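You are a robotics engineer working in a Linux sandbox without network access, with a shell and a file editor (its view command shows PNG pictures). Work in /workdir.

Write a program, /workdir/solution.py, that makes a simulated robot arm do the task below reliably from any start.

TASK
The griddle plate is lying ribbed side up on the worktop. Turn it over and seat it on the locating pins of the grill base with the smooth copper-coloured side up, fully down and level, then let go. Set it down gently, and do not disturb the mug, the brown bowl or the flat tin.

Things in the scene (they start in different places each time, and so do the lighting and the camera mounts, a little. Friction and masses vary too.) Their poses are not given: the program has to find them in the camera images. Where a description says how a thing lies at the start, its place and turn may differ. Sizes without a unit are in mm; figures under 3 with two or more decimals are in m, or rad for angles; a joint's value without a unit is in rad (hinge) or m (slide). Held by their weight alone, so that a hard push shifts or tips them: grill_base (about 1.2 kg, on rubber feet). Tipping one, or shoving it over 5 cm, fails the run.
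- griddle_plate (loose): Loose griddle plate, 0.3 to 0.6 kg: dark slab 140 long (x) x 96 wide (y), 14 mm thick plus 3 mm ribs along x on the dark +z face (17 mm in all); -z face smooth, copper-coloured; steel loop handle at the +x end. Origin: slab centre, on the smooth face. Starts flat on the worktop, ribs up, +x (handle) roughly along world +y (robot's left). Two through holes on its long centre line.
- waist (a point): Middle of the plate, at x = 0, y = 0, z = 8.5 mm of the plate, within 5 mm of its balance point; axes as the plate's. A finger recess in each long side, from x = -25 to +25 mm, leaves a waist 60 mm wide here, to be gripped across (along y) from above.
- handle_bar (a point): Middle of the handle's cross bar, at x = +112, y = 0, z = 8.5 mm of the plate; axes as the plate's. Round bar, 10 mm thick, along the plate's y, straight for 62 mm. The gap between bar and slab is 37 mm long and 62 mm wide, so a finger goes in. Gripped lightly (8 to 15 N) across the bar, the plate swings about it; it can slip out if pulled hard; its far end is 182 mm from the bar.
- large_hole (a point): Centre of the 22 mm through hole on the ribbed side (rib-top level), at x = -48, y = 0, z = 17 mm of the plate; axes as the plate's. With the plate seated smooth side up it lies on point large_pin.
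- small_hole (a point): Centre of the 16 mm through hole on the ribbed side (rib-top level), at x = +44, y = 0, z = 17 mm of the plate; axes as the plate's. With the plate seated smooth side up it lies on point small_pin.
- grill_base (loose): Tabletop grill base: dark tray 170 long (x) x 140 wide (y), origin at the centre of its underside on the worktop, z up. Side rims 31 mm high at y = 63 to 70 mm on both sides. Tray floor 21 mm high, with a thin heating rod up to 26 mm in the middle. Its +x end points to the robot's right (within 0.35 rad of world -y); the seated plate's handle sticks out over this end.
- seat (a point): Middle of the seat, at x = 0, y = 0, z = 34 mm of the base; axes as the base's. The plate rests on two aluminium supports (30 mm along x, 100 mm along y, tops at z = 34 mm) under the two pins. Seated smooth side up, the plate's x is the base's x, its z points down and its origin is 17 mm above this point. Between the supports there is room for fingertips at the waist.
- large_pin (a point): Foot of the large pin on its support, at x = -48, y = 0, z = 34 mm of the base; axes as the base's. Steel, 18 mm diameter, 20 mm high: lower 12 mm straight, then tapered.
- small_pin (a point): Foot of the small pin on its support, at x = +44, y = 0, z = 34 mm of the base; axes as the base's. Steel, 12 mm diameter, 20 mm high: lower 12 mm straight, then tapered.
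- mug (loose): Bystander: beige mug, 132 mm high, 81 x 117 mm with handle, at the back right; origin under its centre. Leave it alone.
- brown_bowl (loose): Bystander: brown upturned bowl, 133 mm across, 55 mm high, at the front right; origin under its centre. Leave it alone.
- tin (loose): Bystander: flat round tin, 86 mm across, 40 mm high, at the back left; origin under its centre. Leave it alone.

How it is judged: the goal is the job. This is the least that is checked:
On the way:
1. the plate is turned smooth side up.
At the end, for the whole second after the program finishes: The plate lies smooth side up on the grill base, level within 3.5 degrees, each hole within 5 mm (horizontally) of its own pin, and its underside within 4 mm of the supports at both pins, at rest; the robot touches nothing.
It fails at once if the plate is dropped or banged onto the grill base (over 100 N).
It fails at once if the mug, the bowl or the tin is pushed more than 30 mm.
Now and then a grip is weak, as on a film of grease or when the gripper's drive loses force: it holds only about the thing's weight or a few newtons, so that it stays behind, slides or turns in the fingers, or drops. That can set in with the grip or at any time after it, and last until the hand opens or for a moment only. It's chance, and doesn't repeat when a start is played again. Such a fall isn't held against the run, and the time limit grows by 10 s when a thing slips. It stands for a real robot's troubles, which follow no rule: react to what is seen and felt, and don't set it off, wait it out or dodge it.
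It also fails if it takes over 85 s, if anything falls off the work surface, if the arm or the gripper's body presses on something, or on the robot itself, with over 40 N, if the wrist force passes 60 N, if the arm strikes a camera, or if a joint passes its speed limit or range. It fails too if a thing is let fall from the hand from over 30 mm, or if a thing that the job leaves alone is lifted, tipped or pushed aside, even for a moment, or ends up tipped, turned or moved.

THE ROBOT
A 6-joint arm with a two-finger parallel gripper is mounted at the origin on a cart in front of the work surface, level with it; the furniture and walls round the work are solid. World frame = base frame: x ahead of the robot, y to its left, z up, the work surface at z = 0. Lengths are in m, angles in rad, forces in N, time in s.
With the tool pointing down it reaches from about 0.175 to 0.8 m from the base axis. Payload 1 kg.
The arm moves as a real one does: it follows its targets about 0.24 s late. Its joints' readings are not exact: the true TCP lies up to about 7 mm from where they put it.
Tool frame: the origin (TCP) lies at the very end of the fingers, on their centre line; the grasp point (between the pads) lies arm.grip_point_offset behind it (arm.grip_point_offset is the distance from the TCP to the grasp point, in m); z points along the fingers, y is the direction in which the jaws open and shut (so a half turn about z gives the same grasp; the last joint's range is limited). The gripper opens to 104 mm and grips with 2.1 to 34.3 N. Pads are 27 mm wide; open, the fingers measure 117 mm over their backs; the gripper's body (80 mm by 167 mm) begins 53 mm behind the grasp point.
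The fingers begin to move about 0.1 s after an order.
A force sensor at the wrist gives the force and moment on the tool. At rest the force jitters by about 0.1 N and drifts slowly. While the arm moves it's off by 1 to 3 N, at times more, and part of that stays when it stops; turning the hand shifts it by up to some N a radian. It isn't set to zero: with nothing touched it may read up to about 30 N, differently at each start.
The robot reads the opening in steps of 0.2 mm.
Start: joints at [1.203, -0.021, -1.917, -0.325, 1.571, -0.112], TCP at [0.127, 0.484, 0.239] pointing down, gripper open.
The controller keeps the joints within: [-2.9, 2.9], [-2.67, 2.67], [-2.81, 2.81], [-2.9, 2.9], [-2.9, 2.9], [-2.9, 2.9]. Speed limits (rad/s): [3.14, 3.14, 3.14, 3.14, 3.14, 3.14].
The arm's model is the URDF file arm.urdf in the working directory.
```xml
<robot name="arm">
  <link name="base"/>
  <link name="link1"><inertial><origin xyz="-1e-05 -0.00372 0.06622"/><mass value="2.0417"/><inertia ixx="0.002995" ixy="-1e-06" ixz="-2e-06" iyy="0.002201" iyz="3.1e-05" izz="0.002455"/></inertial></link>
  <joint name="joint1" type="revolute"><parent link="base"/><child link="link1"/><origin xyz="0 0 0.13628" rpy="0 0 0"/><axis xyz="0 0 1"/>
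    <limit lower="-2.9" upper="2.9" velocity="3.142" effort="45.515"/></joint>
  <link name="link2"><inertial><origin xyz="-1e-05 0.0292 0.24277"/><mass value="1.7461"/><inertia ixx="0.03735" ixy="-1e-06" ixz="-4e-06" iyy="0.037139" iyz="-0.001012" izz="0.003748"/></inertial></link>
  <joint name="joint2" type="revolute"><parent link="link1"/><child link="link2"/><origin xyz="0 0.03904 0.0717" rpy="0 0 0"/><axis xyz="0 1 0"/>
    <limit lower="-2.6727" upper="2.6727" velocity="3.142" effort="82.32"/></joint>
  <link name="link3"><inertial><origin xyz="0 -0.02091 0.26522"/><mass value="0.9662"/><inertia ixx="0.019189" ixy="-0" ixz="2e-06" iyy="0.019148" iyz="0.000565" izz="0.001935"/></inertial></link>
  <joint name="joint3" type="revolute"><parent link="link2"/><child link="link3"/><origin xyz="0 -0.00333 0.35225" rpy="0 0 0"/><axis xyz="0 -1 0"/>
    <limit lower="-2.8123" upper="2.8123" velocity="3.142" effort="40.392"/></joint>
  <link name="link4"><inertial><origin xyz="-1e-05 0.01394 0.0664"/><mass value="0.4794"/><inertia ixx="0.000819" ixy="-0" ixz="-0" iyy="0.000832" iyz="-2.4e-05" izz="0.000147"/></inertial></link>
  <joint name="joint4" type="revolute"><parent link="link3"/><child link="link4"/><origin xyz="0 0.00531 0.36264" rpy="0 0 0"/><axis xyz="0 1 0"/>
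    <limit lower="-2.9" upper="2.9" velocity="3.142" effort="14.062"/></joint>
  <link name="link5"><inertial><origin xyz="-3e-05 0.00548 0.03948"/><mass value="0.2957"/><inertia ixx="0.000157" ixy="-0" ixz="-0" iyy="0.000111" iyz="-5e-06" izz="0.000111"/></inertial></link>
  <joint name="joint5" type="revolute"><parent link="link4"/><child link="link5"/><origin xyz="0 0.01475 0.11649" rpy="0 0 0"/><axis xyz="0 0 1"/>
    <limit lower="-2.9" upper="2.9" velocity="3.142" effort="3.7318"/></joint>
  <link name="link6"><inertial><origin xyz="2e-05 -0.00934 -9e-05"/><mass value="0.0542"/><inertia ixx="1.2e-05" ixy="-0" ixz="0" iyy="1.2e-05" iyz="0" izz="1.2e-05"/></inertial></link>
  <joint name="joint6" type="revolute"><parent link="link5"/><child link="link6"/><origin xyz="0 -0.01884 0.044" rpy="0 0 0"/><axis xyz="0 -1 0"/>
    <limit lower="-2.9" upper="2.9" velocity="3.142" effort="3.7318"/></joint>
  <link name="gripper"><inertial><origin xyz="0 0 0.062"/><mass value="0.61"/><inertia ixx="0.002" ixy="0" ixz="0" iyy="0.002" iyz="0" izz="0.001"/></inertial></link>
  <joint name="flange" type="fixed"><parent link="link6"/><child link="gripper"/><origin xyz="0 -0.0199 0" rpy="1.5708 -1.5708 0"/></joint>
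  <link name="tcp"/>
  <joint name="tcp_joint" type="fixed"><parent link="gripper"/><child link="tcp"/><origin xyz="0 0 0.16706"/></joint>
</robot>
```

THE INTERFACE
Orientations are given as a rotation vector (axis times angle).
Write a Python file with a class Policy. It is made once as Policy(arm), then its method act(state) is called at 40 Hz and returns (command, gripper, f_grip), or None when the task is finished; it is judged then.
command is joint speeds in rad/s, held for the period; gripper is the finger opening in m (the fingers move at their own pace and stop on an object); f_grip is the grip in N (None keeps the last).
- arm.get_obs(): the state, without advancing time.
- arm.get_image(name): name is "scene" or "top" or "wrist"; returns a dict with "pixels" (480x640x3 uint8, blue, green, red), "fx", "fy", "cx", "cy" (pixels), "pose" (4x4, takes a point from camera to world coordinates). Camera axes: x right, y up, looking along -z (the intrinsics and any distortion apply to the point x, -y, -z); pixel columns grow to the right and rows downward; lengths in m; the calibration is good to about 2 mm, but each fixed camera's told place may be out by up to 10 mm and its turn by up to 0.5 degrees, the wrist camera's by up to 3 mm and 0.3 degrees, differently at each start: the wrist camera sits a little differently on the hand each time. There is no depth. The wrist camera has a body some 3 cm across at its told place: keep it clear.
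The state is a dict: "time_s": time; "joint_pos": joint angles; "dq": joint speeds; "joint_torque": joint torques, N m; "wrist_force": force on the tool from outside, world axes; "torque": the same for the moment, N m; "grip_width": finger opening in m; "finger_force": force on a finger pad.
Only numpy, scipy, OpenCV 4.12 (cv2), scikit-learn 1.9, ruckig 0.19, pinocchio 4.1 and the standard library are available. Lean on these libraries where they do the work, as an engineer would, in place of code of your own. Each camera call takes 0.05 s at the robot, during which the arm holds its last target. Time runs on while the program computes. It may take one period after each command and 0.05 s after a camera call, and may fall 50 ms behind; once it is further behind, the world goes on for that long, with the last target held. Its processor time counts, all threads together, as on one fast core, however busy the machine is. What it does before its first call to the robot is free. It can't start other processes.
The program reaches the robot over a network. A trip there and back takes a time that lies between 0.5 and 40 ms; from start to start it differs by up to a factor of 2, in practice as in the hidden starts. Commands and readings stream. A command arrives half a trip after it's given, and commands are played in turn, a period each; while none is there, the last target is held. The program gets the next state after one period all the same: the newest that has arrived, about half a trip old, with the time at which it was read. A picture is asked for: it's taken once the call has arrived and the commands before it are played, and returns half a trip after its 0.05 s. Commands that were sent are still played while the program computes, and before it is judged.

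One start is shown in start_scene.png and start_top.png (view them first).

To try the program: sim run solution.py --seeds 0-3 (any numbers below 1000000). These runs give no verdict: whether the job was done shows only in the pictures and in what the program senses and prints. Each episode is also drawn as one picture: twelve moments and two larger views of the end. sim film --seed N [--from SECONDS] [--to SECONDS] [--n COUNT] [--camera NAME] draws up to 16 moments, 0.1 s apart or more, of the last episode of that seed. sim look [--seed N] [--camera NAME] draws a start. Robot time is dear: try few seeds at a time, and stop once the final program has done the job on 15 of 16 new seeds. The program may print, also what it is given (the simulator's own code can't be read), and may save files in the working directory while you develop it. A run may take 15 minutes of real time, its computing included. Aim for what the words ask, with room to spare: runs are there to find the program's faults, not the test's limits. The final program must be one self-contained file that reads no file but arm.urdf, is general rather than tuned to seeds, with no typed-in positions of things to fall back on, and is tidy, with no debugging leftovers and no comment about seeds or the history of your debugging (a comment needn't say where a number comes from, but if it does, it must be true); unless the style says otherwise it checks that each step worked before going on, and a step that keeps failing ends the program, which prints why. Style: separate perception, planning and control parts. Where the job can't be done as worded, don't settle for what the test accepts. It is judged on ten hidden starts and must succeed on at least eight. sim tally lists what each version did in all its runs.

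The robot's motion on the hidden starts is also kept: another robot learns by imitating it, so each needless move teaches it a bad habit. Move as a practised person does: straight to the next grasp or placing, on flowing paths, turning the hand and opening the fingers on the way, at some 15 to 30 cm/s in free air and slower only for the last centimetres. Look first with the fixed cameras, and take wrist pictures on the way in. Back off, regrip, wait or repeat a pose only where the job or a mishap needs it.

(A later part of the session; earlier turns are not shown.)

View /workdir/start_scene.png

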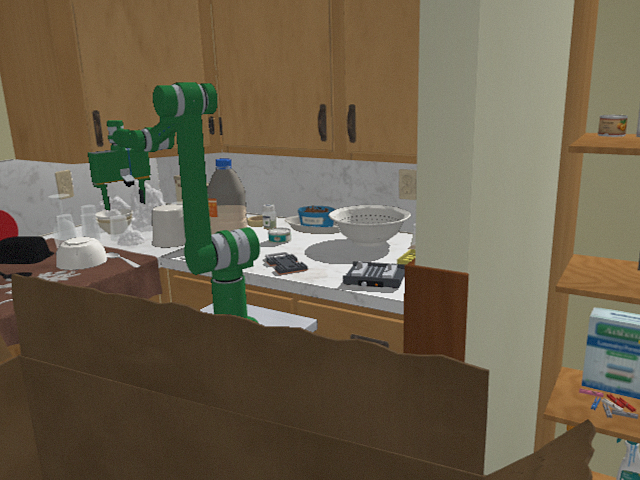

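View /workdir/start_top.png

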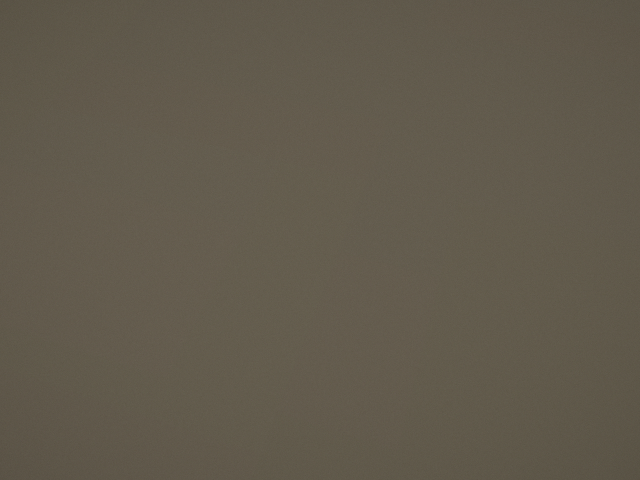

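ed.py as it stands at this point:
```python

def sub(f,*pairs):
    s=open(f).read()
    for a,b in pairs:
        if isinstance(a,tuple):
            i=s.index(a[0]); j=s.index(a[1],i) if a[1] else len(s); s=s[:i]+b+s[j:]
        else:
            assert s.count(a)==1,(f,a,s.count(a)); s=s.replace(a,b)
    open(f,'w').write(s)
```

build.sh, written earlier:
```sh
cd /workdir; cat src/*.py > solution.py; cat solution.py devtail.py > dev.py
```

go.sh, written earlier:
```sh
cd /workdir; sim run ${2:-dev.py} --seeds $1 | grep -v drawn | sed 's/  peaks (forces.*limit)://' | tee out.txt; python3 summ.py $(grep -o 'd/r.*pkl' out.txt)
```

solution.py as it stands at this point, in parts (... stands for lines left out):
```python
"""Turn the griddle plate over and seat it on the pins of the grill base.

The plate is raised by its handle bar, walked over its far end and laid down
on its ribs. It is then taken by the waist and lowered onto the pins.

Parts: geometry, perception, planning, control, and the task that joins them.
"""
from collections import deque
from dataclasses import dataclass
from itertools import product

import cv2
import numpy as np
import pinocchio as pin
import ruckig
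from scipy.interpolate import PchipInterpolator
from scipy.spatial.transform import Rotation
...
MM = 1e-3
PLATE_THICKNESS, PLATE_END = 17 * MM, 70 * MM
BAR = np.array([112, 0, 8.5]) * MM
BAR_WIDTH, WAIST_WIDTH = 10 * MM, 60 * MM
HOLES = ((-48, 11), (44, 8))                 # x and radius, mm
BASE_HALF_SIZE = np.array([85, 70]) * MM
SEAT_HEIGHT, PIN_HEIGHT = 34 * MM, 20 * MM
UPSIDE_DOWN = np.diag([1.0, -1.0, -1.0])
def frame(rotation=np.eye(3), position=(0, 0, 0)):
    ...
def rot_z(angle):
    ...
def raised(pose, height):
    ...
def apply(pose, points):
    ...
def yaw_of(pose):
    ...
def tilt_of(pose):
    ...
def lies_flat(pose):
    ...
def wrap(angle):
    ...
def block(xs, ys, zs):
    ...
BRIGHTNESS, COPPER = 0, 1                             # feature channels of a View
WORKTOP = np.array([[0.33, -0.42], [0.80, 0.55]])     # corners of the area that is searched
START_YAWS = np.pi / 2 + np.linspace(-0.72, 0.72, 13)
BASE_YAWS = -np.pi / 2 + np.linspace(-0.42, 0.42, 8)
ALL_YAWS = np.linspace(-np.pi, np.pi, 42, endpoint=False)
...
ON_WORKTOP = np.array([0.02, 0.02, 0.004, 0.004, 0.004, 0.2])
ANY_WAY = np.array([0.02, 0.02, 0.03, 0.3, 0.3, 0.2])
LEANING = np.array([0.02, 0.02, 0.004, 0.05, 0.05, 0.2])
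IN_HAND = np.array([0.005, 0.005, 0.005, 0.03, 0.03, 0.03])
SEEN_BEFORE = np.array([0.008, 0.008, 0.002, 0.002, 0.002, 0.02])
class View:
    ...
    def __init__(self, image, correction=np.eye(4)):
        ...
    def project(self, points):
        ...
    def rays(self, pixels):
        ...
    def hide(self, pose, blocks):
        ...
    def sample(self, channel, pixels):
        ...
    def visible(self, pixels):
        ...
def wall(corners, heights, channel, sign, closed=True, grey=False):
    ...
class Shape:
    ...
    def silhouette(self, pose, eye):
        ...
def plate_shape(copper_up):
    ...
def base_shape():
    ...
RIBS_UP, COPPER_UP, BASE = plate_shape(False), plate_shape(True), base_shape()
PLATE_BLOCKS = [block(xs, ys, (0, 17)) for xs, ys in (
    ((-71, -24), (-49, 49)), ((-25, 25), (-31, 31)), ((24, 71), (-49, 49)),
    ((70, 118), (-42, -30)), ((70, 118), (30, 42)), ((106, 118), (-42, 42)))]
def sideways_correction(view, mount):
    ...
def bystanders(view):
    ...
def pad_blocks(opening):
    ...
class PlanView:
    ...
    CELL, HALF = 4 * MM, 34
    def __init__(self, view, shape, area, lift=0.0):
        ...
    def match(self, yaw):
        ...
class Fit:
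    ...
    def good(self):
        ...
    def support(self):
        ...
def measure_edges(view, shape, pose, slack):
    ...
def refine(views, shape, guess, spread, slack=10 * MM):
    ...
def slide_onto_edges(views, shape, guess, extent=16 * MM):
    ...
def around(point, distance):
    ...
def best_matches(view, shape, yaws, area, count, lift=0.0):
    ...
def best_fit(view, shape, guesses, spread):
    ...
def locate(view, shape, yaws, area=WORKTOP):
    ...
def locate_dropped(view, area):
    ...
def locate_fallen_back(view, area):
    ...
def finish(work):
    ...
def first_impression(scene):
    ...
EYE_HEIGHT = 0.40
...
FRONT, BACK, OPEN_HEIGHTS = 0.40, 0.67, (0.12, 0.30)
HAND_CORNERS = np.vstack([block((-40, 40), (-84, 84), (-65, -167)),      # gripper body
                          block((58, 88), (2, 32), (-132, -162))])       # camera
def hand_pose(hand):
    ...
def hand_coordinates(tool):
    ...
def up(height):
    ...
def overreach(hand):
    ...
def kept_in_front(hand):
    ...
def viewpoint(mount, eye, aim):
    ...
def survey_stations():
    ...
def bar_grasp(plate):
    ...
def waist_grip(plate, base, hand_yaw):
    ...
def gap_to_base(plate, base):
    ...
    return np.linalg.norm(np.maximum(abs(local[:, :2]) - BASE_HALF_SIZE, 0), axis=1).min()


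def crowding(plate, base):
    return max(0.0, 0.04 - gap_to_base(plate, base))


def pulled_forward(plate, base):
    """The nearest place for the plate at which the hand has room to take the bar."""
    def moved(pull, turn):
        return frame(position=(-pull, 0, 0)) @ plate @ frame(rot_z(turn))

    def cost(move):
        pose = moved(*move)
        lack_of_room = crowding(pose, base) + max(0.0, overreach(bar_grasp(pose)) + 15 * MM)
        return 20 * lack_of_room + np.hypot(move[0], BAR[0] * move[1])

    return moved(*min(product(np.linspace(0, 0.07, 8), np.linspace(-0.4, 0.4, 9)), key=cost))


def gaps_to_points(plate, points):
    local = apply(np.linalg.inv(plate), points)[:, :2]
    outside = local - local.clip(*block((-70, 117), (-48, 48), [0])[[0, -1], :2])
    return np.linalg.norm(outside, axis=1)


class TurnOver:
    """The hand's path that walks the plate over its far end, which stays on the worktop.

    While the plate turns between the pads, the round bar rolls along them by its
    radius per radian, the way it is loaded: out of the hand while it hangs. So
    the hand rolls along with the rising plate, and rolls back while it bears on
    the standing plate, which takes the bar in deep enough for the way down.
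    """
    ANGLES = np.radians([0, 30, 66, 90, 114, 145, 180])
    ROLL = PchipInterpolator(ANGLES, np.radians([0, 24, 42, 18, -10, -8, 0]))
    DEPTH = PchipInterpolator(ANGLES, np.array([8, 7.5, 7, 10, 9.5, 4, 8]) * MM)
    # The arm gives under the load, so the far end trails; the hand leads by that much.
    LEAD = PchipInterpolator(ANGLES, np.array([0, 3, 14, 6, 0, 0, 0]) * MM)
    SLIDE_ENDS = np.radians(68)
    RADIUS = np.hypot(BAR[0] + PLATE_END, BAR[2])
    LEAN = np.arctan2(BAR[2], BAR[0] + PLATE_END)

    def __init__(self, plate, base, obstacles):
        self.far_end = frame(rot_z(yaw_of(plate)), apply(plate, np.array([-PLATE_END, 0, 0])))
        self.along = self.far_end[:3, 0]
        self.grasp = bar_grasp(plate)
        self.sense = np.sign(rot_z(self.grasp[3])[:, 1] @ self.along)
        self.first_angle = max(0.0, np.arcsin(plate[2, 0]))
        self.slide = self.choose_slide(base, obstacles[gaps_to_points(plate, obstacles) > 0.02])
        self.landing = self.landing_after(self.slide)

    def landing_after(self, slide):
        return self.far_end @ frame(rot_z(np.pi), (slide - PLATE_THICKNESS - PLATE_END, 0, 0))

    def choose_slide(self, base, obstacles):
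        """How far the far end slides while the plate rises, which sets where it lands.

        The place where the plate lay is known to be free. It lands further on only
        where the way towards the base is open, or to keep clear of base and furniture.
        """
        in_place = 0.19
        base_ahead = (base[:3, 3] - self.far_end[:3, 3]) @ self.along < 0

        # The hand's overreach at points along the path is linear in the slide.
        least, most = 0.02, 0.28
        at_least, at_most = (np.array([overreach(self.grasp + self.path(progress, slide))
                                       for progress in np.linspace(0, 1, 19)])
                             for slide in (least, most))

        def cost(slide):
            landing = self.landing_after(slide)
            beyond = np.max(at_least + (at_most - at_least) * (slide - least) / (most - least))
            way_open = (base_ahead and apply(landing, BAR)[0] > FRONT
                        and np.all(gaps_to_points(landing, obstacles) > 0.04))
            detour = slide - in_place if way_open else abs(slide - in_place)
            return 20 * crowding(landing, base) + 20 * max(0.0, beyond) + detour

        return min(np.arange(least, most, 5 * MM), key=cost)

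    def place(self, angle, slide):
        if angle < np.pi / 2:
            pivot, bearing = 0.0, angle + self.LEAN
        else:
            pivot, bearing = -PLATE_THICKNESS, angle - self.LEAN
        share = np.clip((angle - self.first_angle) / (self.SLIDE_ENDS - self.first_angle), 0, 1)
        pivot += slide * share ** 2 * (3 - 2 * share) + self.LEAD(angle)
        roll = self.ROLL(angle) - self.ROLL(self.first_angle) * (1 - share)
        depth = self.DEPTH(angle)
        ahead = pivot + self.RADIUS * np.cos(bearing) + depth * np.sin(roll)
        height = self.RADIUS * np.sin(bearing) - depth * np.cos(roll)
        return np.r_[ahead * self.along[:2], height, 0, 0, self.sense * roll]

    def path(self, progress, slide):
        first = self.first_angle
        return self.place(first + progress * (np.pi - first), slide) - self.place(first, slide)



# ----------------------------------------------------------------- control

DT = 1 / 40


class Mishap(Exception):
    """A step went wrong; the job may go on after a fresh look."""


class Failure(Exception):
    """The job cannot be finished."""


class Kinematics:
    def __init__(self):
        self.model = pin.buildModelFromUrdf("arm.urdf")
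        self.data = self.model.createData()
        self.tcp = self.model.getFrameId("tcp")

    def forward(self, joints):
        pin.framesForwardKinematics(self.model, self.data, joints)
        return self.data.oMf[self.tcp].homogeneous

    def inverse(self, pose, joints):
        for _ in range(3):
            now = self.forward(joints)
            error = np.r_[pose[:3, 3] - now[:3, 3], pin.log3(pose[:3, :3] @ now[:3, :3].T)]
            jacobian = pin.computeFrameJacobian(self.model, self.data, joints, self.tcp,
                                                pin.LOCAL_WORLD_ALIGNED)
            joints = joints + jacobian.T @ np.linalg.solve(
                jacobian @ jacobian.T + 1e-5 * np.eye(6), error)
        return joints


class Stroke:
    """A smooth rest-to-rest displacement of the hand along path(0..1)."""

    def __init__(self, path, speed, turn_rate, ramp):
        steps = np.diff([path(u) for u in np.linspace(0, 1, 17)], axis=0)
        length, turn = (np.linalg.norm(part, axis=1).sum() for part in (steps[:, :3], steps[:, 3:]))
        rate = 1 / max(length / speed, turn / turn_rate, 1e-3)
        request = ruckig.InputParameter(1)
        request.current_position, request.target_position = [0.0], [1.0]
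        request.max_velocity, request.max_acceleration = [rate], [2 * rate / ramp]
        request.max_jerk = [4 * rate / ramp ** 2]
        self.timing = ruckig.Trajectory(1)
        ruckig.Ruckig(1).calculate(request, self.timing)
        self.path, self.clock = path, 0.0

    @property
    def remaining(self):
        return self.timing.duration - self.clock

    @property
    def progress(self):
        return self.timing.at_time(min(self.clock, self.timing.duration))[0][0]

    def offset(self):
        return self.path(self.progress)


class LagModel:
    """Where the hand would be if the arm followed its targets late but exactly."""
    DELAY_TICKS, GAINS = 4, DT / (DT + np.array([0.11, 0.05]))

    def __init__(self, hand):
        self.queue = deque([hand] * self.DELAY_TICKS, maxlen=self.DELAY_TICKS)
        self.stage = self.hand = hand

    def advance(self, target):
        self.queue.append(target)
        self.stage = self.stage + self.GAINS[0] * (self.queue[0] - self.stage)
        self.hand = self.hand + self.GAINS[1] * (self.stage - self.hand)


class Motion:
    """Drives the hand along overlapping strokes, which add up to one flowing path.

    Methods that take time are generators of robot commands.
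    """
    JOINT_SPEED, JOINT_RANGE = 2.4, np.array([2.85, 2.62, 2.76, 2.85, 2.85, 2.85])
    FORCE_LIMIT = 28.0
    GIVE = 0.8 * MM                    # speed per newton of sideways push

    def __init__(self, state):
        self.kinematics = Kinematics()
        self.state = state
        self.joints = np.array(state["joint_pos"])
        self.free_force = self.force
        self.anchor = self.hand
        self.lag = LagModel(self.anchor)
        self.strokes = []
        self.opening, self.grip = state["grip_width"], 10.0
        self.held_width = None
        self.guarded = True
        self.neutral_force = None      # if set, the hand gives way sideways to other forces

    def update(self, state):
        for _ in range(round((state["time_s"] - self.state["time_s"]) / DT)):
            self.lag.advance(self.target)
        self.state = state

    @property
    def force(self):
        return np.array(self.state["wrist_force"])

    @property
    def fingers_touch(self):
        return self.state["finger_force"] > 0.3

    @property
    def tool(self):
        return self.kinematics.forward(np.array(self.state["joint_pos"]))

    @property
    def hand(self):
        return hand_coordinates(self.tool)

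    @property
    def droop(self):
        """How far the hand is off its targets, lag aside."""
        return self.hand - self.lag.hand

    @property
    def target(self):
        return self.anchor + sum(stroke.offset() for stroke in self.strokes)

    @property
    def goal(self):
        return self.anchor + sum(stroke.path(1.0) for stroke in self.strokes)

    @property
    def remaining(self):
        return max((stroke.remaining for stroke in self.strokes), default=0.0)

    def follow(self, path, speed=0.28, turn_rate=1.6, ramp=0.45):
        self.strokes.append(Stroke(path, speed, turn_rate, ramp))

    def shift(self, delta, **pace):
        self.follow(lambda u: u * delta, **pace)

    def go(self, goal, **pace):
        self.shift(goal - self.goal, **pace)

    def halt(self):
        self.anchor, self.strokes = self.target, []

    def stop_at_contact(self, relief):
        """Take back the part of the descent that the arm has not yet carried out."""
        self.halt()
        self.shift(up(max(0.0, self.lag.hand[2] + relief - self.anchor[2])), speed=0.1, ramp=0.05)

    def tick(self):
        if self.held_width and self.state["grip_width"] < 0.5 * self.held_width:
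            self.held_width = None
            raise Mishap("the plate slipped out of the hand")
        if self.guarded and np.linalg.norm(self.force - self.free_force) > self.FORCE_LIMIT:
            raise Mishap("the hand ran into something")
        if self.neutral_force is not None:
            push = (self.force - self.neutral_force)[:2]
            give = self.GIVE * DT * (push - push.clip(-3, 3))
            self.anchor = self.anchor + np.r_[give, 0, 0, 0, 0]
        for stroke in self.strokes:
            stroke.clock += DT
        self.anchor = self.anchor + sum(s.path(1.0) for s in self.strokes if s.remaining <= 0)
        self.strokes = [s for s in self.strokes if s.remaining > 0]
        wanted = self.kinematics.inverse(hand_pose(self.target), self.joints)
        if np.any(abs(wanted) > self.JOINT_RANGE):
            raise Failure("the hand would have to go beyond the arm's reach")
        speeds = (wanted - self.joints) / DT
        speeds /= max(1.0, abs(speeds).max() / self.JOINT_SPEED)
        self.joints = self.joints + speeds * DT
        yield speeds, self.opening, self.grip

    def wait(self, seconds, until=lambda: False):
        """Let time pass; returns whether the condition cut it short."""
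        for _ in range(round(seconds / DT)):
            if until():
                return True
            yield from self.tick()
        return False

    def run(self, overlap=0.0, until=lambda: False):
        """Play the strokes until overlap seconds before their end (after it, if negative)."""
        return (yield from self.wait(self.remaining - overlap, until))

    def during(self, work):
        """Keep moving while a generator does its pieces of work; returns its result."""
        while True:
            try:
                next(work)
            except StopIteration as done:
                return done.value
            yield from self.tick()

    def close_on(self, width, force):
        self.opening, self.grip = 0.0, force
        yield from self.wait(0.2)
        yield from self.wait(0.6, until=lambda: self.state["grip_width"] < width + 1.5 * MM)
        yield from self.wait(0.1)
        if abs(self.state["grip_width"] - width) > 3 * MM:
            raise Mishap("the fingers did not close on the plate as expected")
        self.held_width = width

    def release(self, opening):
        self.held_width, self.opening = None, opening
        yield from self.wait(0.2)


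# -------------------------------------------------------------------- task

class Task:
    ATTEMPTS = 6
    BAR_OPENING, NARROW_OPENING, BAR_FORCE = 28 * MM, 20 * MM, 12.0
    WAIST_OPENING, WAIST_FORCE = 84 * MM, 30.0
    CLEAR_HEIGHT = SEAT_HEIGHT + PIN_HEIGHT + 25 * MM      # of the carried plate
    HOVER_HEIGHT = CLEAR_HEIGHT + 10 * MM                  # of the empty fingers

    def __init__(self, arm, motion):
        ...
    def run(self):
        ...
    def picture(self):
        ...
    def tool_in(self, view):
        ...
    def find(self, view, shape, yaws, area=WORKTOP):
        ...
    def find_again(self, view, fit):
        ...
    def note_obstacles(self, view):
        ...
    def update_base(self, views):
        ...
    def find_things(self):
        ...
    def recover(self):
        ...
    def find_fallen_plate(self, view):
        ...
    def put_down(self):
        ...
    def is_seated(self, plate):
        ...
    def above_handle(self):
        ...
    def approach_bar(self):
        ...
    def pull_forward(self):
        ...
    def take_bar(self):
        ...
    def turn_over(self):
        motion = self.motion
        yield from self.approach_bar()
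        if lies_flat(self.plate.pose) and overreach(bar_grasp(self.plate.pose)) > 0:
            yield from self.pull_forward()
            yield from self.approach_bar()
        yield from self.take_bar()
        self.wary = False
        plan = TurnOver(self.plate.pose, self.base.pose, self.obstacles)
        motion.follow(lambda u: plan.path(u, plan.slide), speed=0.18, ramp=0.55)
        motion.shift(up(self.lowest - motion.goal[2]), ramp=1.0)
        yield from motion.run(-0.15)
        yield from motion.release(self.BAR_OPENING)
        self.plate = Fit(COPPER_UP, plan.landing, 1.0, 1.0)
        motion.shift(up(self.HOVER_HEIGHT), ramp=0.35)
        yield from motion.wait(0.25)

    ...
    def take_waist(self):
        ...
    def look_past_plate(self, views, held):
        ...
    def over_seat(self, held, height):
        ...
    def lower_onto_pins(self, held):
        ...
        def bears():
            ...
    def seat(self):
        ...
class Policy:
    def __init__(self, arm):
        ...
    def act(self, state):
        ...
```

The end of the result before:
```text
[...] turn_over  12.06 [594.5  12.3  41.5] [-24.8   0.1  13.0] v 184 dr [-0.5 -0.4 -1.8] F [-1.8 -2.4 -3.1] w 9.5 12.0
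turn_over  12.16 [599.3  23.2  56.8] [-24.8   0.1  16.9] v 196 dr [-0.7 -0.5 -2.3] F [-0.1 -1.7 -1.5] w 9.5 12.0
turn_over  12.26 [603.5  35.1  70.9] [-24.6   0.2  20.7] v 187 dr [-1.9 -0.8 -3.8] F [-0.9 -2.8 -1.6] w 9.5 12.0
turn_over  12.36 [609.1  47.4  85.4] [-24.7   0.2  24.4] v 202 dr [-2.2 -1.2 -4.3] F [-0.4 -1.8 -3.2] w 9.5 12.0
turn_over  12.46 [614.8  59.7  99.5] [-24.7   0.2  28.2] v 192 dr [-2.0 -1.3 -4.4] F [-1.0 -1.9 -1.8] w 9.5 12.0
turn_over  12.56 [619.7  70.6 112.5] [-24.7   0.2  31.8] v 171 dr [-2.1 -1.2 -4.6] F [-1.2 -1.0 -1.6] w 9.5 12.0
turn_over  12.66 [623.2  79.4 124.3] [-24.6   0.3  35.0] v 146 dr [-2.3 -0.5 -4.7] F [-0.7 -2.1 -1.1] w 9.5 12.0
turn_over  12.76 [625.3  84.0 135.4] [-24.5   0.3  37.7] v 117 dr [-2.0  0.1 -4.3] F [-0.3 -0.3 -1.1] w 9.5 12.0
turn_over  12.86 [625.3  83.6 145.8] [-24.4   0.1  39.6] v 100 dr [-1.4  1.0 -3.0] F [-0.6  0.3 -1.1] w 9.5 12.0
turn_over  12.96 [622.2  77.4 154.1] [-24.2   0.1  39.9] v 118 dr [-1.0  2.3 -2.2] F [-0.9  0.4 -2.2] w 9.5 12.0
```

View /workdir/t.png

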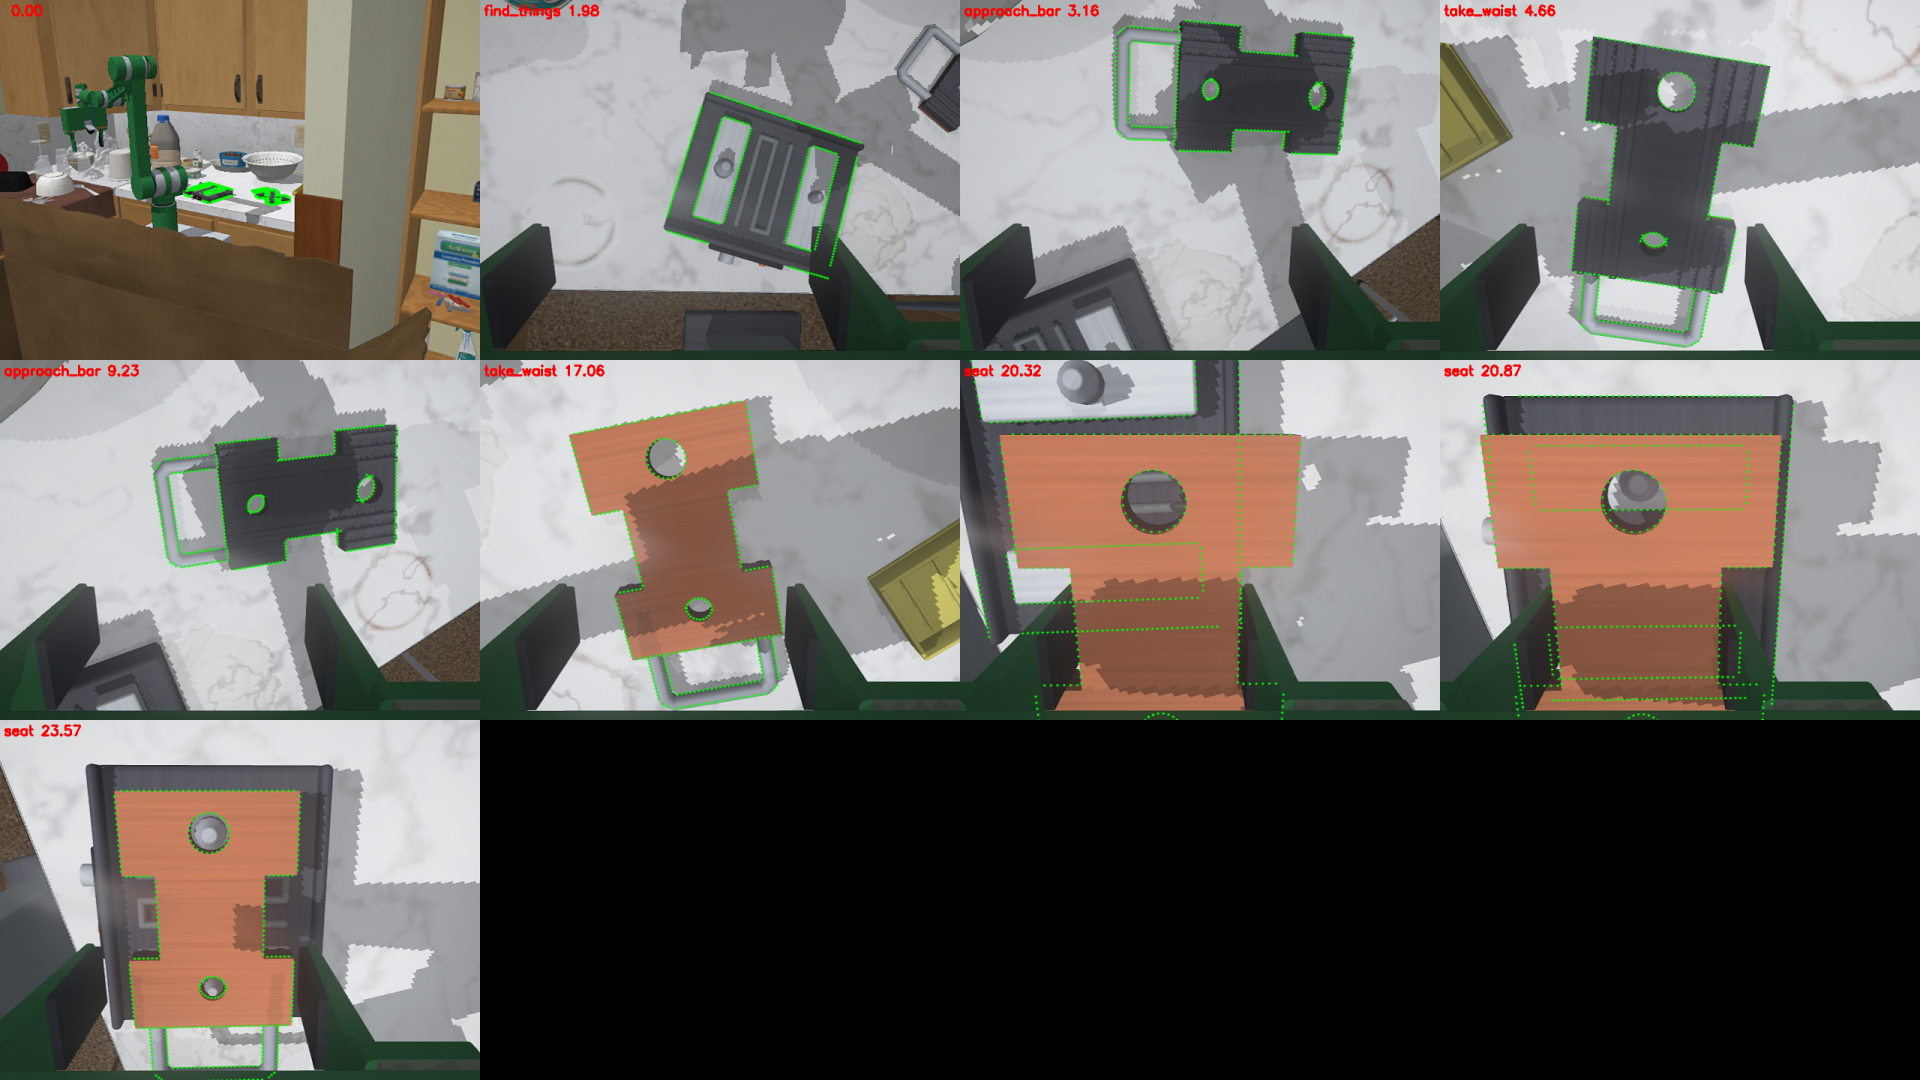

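```bash
cd /workdir && python3 - <<'E'
from ed import sub
sub('src/a_head.py',("""on its ribs. It is then taken by the waist and lowered onto the pins.
""","""on its ribs. It is then taken by the waist and lowered onto the pins. A plate
whose handle lies too near the furniture is pulled forward first.
"""))
sub('src/c_plan.py',("def pulled_forward(",'''def lies_too_far_back(plate):
    return lies_flat(plate) and overreach(bar_grasp(plate)) > 0


def pulled_forward('''))
sub('src/e_task.py',("""        if lies_flat(self.plate.pose) and overreach(bar_grasp(self.plate.pose)) > 0:
            yield from self.pull_forward()
            yield from self.approach_bar()
""","""        if lies_too_far_back(self.plate.pose):
            yield from self.pull_forward()
            yield from self.approach_bar()
            if lies_too_far_back(self.plate.pose):
                raise Mishap("the plate did not come forward")
"""))
E
sh build.sh; sim run solution.py --seeds 219-224 | sed 's/  peaks (forces.*limit)://'; sim tally | tail -1
```

```text
seed 219: ran (18.59 s, 0.07 s of it while the program computed)
 {'wrist_N': 15.12, 'joint_speed': 0.45}
  printed:
    The plate is seated.
seed 220: ran (18.71 s)
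 {'wrist_N': 21.68, 'joint_speed': 0.45}
  printed:
    The plate is seated.
seed 221: ran (23.82 s, 0.06 s of it while the program computed)
 {'wrist_N': 15.34, 'joint_speed': 0.57}
  printed:
    At 12.9 s the plate slipped out of the hand.
    The plate is seated.
seed 222: ran (20.83 s)
 {'wrist_N': 18.31, 'joint_speed': 0.46}
  printed:
    The plate is seated.
seed 223: ran (22.44 s, 0.06 s of it while the program computed)
 {'wrist_N': 10.02, 'joint_speed': 0.44}
  printed:
    The plate is seated.
seed 224: ran (19.03 s, 0.05 s of it while the program computed)
 {'wrist_N': 14.63, 'joint_speed': 0.46}
  printed:
    The plate is seated.
seed 219 drawn, picture: /workdir/pics/film_50_219.png
seed 220 drawn, picture: /workdir/pics/film_50_220.png
seed 221 drawn, picture: /workdir/pics/film_50_221.png
seed 222 drawn, picture: /workdir/pics/film_50_222.png
seed 223 drawn, picture: /workdir/pics/film_50_223.png
seed 224 drawn, picture: /workdir/pics/film_50_224.png
6 run
version 20, solution.py as it stands: 6 runs, on seeds 219-224; peak wrist force 22 N, highest fall 1 mm, largest shift of a thing to be left alone 0 mm
```

```bash
cd /workdir && sim run solution.py --seeds 225-229 | sed 's/  peaks (forces.*limit)://'; sim tally | tail -1
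```

View /workdir/pics/film_50_223.png

```text
seed 225: ran (18.67 s)
 {'wrist_N': 7.98, 'joint_speed': 0.57}
  printed:
    The plate is seated.
seed 226: ran (39.34 s, 0.06 s of it while the program computed)
 {'wrist_N': 38.11, 'joint_speed': 0.58}
  printed:
    At 12.0 s the hand ran into something.
    At 16.7 s the hand ran into something.
    At 21.5 s the hand ran into something.
    At 26.2 s the hand ran into something.
    At 31.0 s the hand ran into something.
    At 35.7 s the hand ran into something.
    Giving up: the plate is not seated after 6 attempts.
seed 227: ran (19.09 s, 0.06 s of it while the program computed)
 {'wrist_N': 10.85, 'joint_speed': 0.44}
  printed:
    The plate is seated.
seed 228: ran (18.43 s, 0.05 s of it while the program computed)
 {'wrist_N': 9.92, 'joint_speed': 0.57}
  printed:
    The plate is seated.
seed 229: ran (19.72 s, 0.06 s of it while the program computed)
 {'wrist_N': 12.67, 'joint_speed': 0.58}
  printed:
    The plate is seated.
seed 225 drawn, picture: /workdir/pics/film_55_225.png
seed 226 drawn, picture: /workdir/pics/film_55_226.png
seed 227 drawn, picture: /workdir/pics/film_55_227.png
seed 228 drawn, picture: /workdir/pics/film_55_228.png
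seed 229 drawn, picture: /workdir/pics/film_55_229.png
5 run
version 20, solution.py as it stands: 11 runs, on seeds 219-229; peak wrist force 38 N, highest fall 1 mm, largest shift of a thing to be left alone 0 mm
```

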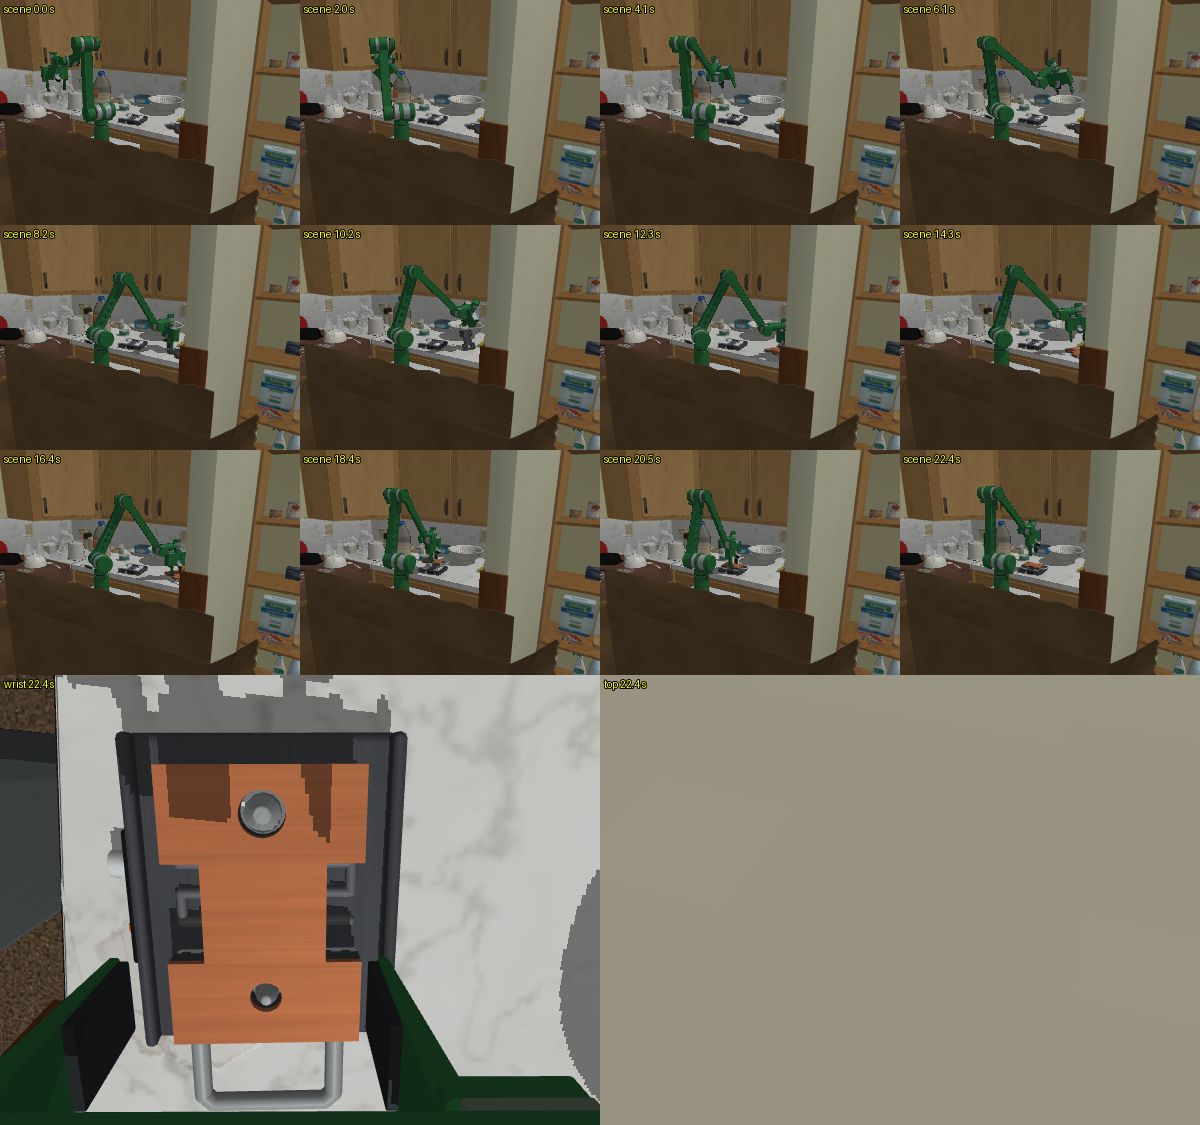

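```bash
cd /workdir && sed 's/ATTEMPTS = 6/ATTEMPTS = 1/' dev.py > dev1.py; sh go.sh 226 dev1.py; python3 show.py $(grep -o 'd/r.*pkl' out.txt | head -1) 10.8 13 2;  python3 show.py $(grep -o 'd/r.*pkl' out.txt | head -1) 0 11 16 | tail -28
```

View /workdir/t.png

```text
seed 226: ran (18.23 s)
 {'wrist_N': 16.89, 'joint_speed': 0.58}
  printed:
    The plate is seated.
    d/r34_84.pkl end 16.9
1 run
d/r34_84.pkl close z11 xy8 | turn_ z12 xy5 | lower z2 xy1 | relea z19 xy13 | wmin 9.5 ffmin 12.0 final err [0.2 0.0 1.0] yaw 0.1 tilt 0.5; base moved [ 2.2 10.8] m 0.98
d/r34_84.pkl
  0  0.00 scene               ribs     564.1   154.6   0.4 yaw   80.73 tilt  0.02 -0.05 m 0.66 s 1.00 moved [2.1 2.6 0.4]
  0  0.00 scene               base     534.0  -145.3   2.0 yaw -109.67 tilt -0.03 -0.06 m 0.77 s 1.00 moved [-4.0 -1.3  2.0]
  2  2.10 wrist  find_things  base     487.6  -158.0  -5.8 yaw -107.55 tilt  0.10  0.15 m 0.90 s 0.71 moved [-2.4 -8.7 -5.8]
  3  2.80 wrist  approach_bar ribs     507.2   134.6  -4.4 yaw   81.02 tilt  0.01 -0.09 m 0.57 s 0.91 moved [-4.8 -0.1 -4.4]
  4 10.43 wrist  take_waist   copper   497.7    94.3  -5.8 yaw  -98.13 tilt  0.10 -0.06 m 0.99 s 0.97 moved [ 1.0  1.2 -5.8]
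  5 13.68 wrist  seat         copper   491.9  -100.6  73.8 yaw -105.23 tilt  0.28  0.22 m 0.99 s 0.38 moved [ 1.4 -0.5  0.0]
  5 13.68 wrist  seat         base     489.7  -147.4  -6.2 yaw -107.61 tilt  0.09  0.12 m 1.00 s 0.20 moved [ 0.2  0.6 -0.5]
  6 14.25 wrist  seat         copper   491.1  -150.4  63.4 yaw -107.57 tilt -0.04  0.36 m 0.99 s 0.38 moved [-0.1 -0.0  0.0]
  6 14.25 wrist  seat         base     489.8  -147.2  -6.2 yaw -107.57 tilt  0.07  0.05 m 0.98 s 0.38 moved [0.0 0.2 0.1]
  7 16.88 wrist  seat         copper   489.8  -147.4  28.8 yaw -107.46 tilt  0.47 -0.19 m 1.00 s 0.79 moved [ 0.0 -0.2  1.0]
take_waist 10.80 [501.0  92.8  85.5] [-98.1  -0.1   0.5] v   0 dr [ 1.6 -0.1  2.3] F [0.0 0.0 0.0] w 84.0 0.0
take_waist 10.85 [501.3  93.2  84.7] [-98.2  -0.0   0.5] v  20 dr [ 2.3 -0.1  2.8] F [0.0 0.1 0.4] w 84.0 0.0
take_waist 10.90 [501.2  93.5  82.6] [-98.2   0.0   0.5] v  43 dr [ 2.5 -0.1  2.8] F [ 0.4 -0.2  0.3] w 84.0 0.0
take_waist 10.95 [500.8  93.6  79.3] [-98.2   0.0   0.5] v  66 dr [ 2.4 -0.1  2.6] F [-0.1 -0.1  0.3] w 84.0 0.0
take_waist 11.00 [500.5  93.7  75.0] [-98.2   0.0   0.4] v  86 dr [ 2.3 -0.2  2.3] F [ 0.8 -0.7  0.3] w 84.0 0.0
take_waist 11.05 [500.3  93.8  69.8] [-98.2   0.0   0.4] v 104 dr [ 2.1 -0.2  2.1] F [ 0.4 -0.9 -0.2] w 84.0 0.0
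take_waist 11.10 [500.1  93.8  64.0] [-98.2   0.0   0.4] v 117 dr [ 2.1 -0.3  1.9] F [-0.0 -0.4  0.2] w 84.0 0.0
take_waist 11.15 [500.0  93.8  57.7] [-98.2   0.0   0.3] v 126 dr [ 2.1 -0.3  1.9] F [ 0.0 -0.2 -0.3] w 84.0 0.0
take_waist 11.20 [500.0  93.9  51.0] [-98.2   0.0   0.3] v 133 dr [ 2.1 -0.3  1.8] F [ 0.5  0.3 -0.1] w 84.0 0.0
take_waist 11.25 [500.0  93.9  44.1] [-98.2   0.0   0.3] v 138 dr [ 2.1 -0.3  1.8] F [-1.2 -0.5 -1.0] w 84.0 0.0
take_waist 11.30 [499.9  93.9  37.1] [-98.2   0.0   0.3] v 141 dr [ 2.1 -0.3  1.8] F [ 1.6  0.5 -1.9] w 84.0 0.0
take_waist 11.35 [499.9  93.9  30.1] [-98.2  -0.0   0.3] v 140 dr [ 2.1 -0.3  1.8] F [ 0.0  1.4 -0.8] w 84.0 0.0
take_waist 11.40 [499.8  93.9  23.3] [-98.2  -0.0   0.3] v 134 dr [ 2.0 -0.3  1.7] F [ 0.7  1.1 -0.4] w 84.0 0.0
take_waist 11.45 [499.6  93.9  17.2] [-98.2  -0.0   0.2] v 123 dr [ 1.8 -0.4  1.7] F [-0.3  0.6  0.1] w 84.0 0.0
take_waist 11.50 [499.5  93.8  11.8] [-98.2  -0.0   0.2] v 107 dr [ 1.7 -0.4  1.6] F [-0.4  0.5 -0.3] w 84.0 0.0
take_waist 11.55 [499.4  93.8   7.5] [-98.2  -0.0   0.2] v  87 dr [ 1.6 -0.5  1.6] F [ 0.3  0.1 -0.7] w 84.0 0.0
take_waist 11.60 [499.3  93.7   4.1] [-98.2   0.0   0.2] v  67 dr [ 1.6 -0.6  1.6] F [ 0.5 -0.1 -0.3] w 84.0 0.0
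take_waist 11.65 [499.3  93.6   1.7] [-98.2   0.0   0.2] v  49 dr [ 1.6 -0.7  1.6] F [ 0.3  0.1 -0.5] w 84.0 0.0
take_waist 11.70 [499.4  93.4   0.0] [-98.2   0.0   0.3] v  34 dr [ 1.6 -0.9  1.7] F [ 0.2 -0.9 -0.7] w 84.0 0.0
close_on   11.75 [499.4  93.3  -1.1] [-98.3   0.0   0.3] v  23 dr [ 1.7 -1.0  1.7] F [-0.4 -0.5 -0.1] w 84.0 0.0
close_on   11.80 [499.5  93.2  -1.9] [-98.3   0.0   0.3] v  16 dr [ 1.7 -1.1  1.7] F [-0.6 -0.1  0.2] w 84.0 0.0
close_on   11.85 [499.5  93.0  -2.5] [-98.3   0.0   0.3] v  11 dr [ 1.8 -1.2  1.8] F [-0.1 -0.3  0.1] w 81.9 0.0
close_on   11.90 [499.5  93.0  -2.8] [-98.3   0.0   0.3] v   7 dr [ 1.8 -1.3  1.8] F [-0.9 -0.5  1.7] w 72.4 0.6
close_on   11.95 [498.8  94.1  -3.2] [-98.0   0.3   0.1] v  26 dr [ 1.1 -0.2  1.6] F [-9.5 -0.2 13.4] w 59.9 17.0
close_on   12.00 [499.1  94.1  -3.0] [-97.9   0.0   0.3] v   8 dr [ 1.4 -0.2  2.0] F [-2.7 -1.8  5.3] w 59.9 31.2
seat       12.05 [499.2  94.1  -3.0] [-97.9   0.1   0.3] v   1 dr [ 1.4 -0.2  2.1] F [-4.1 -0.9  6.7] w 59.9 32.8
seat       12.10 [499.2  94.0  -3.1] [-98.0   0.3   0.3] v   2 dr [ 1.5 -0.2  2.1] F [-4.7 -0.3  6.9] w 59.9 32.3
seat       12.15 [499.2  94.1  -3.1] [-98.0   0.2   0.3] v   1 dr [ 1.5 -0.2  2.2] F [-4.4 -0.9  6.6] w 59.9 32.0
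seat       12.20 [499.2  94.1  -3.1] [-98.0   0.1   0.3] v   0 dr [ 1.5 -0.2  2.2] F [-4.0 -1.1  6.4] w 59.9 31.8
seat       12.25 [499.2  94.1  -3.1] [-98.0   0.2   0.3] v   0 dr [ 1.5 -0.2  2.0] F [-4.3 -0.9  6.5] w 59.9 32.1
seat       12.30 [499.1  94.0  -3.0] [-98.0   0.2   0.3] v   2 dr [ 1.4 -0.2  1.4] F [0.2 0.1 0.7] w 59.9 32.0
seat       12.35 [498.1  93.8  -3.0] [-98.1   0.2  -0.0] v  22 dr [ 0.3 -0.5 -0.1] F [ 0.6  0.0 -3.3] w 59.9 30.0
seat       12.40 [497.0  93.2  -1.4] [-98.3  -0.0  -0.2] v  38 dr [-0.7 -1.1 -1.3] F [-0.1 -0.7 -3.1] w 59.9 30.0
seat       12.45 [497.1  93.0   2.7] [-98.3  -0.1  -0.2] v  83 dr [-0.7 -1.3 -1.4] F [-0.5 -0.4 -3.6] w 59.9 30.0
seat       12.50 [497.1  93.1   8.5] [-98.3  -0.1  -0.1] v 116 dr [-0.6 -1.2 -1.3] F [ 0.4 -1.0 -1.9] w 59.9 30.0
seat       12.55 [496.7  93.5  15.1] [-98.3   0.0  -0.2] v 133 dr [-1.1 -0.7 -1.7] F [-0.3 -0.2 -2.7] w 59.9 30.0
seat       12.60 [496.5  93.7  22.8] [-98.3   0.0  -0.2] v 154 dr [-1.2 -0.5 -2.0] F [-0.3  0.4 -3.2] w 59.9 30.0
seat       12.65 [496.7  93.7  31.3] [-98.2  -0.0  -0.2] v 170 dr [-1.0 -0.1 -2.0] F [ 1.7  0.3 -3.7] w 59.9 30.0
seat       12.70 [496.9  94.0  39.9] [-98.2   0.1  -0.1] v 172 dr [-0.8  1.1 -1.8] F [ 0.8 -0.8 -5.1] w 59.9 30.0
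seat       12.75 [496.8  93.9  48.0] [-98.0   0.2  -0.1] v 161 dr [-0.8  2.8 -1.7] F [-0.8  1.4 -4.1] w 59.9 30.0
seat       12.80 [496.9  90.5  55.0] [-98.0   0.1  -0.0] v 155 dr [-0.6  2.8 -1.5] F [ 0.1  0.5 -3.0] w 59.9 30.0
seat       12.85 [496.9  85.8  60.6] [-98.1   0.1  -0.0] v 147 dr [-0.5  2.9 -1.3] F [-0.6  0.4 -2.3] w 59.9 30.0
seat       12.90 [497.5  79.3  65.5] [-98.3   0.1   0.1] v 164 dr [ 0.4  3.0 -0.6] F [ 0.8  0.5 -3.1] w 59.9 30.0
seat       12.95 [498.1  70.8  69.4] [-98.7   0.1   0.2] v 187 dr [1.3 2.6 0.3] F [ 0.3 -0.8 -1.7] w 59.9 30.0
seat       13.00 [498.1  61.3  71.8] [-99.0   0.1   0.3] v 196 dr [1.6 2.4 0.6] F [ 1.3 -0.3 -2.8] w 59.9 30.0
  7 16.88 wrist  seat         copper   489.8  -147.4  28.8 yaw -107.46 tilt  0.47 -0.19 m 1.00 s 0.79 moved [ 0.0 -0.2  1.0]
find_thing 0.00 [125.8 482.9 237.0] [75.3  0.4  0.1] v   0 dr [0.0 0.0 0.0] F [0.0 0.0 0.0] w 103.7 0.0
find_thing 0.50 [133.3 478.3 239.3] [74.2 -0.3 -0.9] v  95 dr [-0.1  1.5  1.7] F [-1.0  0.8 -1.2] w 103.7 0.0
find_thing 0.90 [201.8 424.3 244.9] [62.4 -3.2 -9.4] v 267 dr [1.1 1.9 1.6] F [-0.7 -1.2  2.7] w 103.7 0.0
find_thing 1.30 [287.9 354.9 252.0] [ 47.6  -7.1 -20.1] v 279 dr [1.3 2.1 1.4] F [-1.2  0.6 -2.1] w 103.7 0.0
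find_thing 1.70 [373.8 283.8 258.9] [ 32.7 -11.0 -31.0] v 280 dr [0.3 1.2 0.9] F [ 0.5  0.7 -1.6] w 103.7 0.0
find_again 2.10 [454.7 226.0 259.8] [ 18.3 -13.6 -38.4] v 204 dr [0.3 0.1 1.7] F [-0.3  2.1  2.1] w 103.7 0.0
approach_b 2.55 [529.3 243.7 206.6] [  1.8  -6.8 -24.6] v 254 dr [-0.4  0.5  2.9] F [1.0 2.2 2.9] w 103.7 0.0
take_bar   3.00 [577.9 261.4 155.0] [ -9.1  -0.9 -11.2] v  85 dr [ 2.1 -2.6  3.7] F [ 1.5  1.8 -0.2] w 103.7 0.0
take_bar   3.40 [559.2 253.9  89.3] [-9.6 -0.4 -2.6] v 264 dr [ 4.3 -2.1  1.6] F [ 1.6  2.1 -0.6] w 28.6 0.0
take_bar   3.80 [530.0 243.9  21.9] [-9.5 -0.4 -0.1] v 126 dr [ 3.5 -2.0  3.1] F [0.6 2.1 0.6] w 27.9 0.0
take_bar   4.20 [527.0 244.3   0.8] [-9.1 -0.4  0.1] v  23 dr [ 2.2 -0.9  2.2] F [ 1.0  1.1 -0.0] w 27.9 0.0
close_on   4.60 [526.5 245.3  -3.9] [-9.0 -0.5  0.1] v   1 dr [1.8 0.1 3.0] F [-6.7 -2.4 10.9] w 27.9 5.4
turn_over  5.00 [526.1 245.4  -3.7] [-8.9 -0.3  0.1] v   5 dr [1.4 0.2 0.9] F [ 2.8  2.2 -0.0] w 9.5 12.7
turn_over  5.40 [525.1 247.8  18.3] [-9.1 -0.0  6.5] v 121 dr [-0.1 -0.3 -0.6] F [ 1.1  0.4 -1.3] w 9.5 12.0
turn_over  5.80 [528.3 267.6  80.2] [-9.4  0.1 22.6] v 169 dr [ 0.0 -0.4 -1.6] F [ 0.3  0.7 -1.2] w 9.5 12.0
turn_over  6.20 [529.8 278.6 134.1] [-9.1  0.0 36.9] v 113 dr [-0.3 -0.5 -2.0] F [ 0.2  1.8 -1.6] w 9.5 12.0
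turn_over  6.60 [523.0 235.1 164.8] [-9.0 -0.1 34.8] v 149 dr [0.4 3.2 0.3] F [1.9 2.8 2.6] w 9.5 12.0
turn_over  7.00 [513.8 156.1 170.2] [-9.0 -1.0  7.6] v 225 dr [4.1 6.3 4.8] F [-2.9  2.5 10.4] w 9.5 12.0
turn_over  7.40 [499.7  78.4 147.6] [-8.8 -0.5 -8.4] v 188 dr [1.8 2.6 2.2] F [-0.4  1.4  0.5] w 9.5 12.0
turn_over  7.80 [490.7  23.0 103.6] [-8.9 -0.3 -7.7] v 183 dr [1.3 1.5 1.5] F [-0.5  1.2  0.2] w 9.5 12.0
turn_over  8.20 [485.3 -12.1  38.3] [-9.1 -0.2 -3.7] v 178 dr [ 0.9 -1.9  1.3] F [-0.9  1.3 -0.2] w 9.8 12.0
release    8.60 [483.9 -18.6   0.3] [-9.1 -0.3 -0.5] v  31 dr [ 0.6 -1.5  1.5] F [-1.0 -0.3 -0.7] w 9.8 12.0
turn_over  9.00 [484.6 -17.0  -2.5] [-8.9 -0.4  0.0] v   1 dr [1.4 0.5 1.5] F [0.7 1.1 0.3] w 27.9 0.0
take_waist 9.40 [485.0 -17.5  48.1] [-10.9  -0.3  -0.2] v 206 dr [ 1.4 -2.1 -0.2] F [0.3 1.3 1.2] w 45.9 0.0
take_waist 9.80 [489.4  13.5  82.9] [-36.2  -0.3  -0.0] v 108 dr [ 0.9 -2.4  0.3] F [ 1.6  0.4 -0.2] w 84.0 0.0
take_waist 10.20 [496.6  57.8  86.3] [-72.1  -0.3   0.3] v 114 dr [ 1.2 -2.4  1.8] F [1.7 0.8 0.0] w 84.0 0.0
take_waist 10.65 [501.0  91.4  86.4] [-97.1   0.0   0.4] v  18 dr [0.7 0.4 1.9] F [2.8 0.3 0.5] w 84.0 0.0
```

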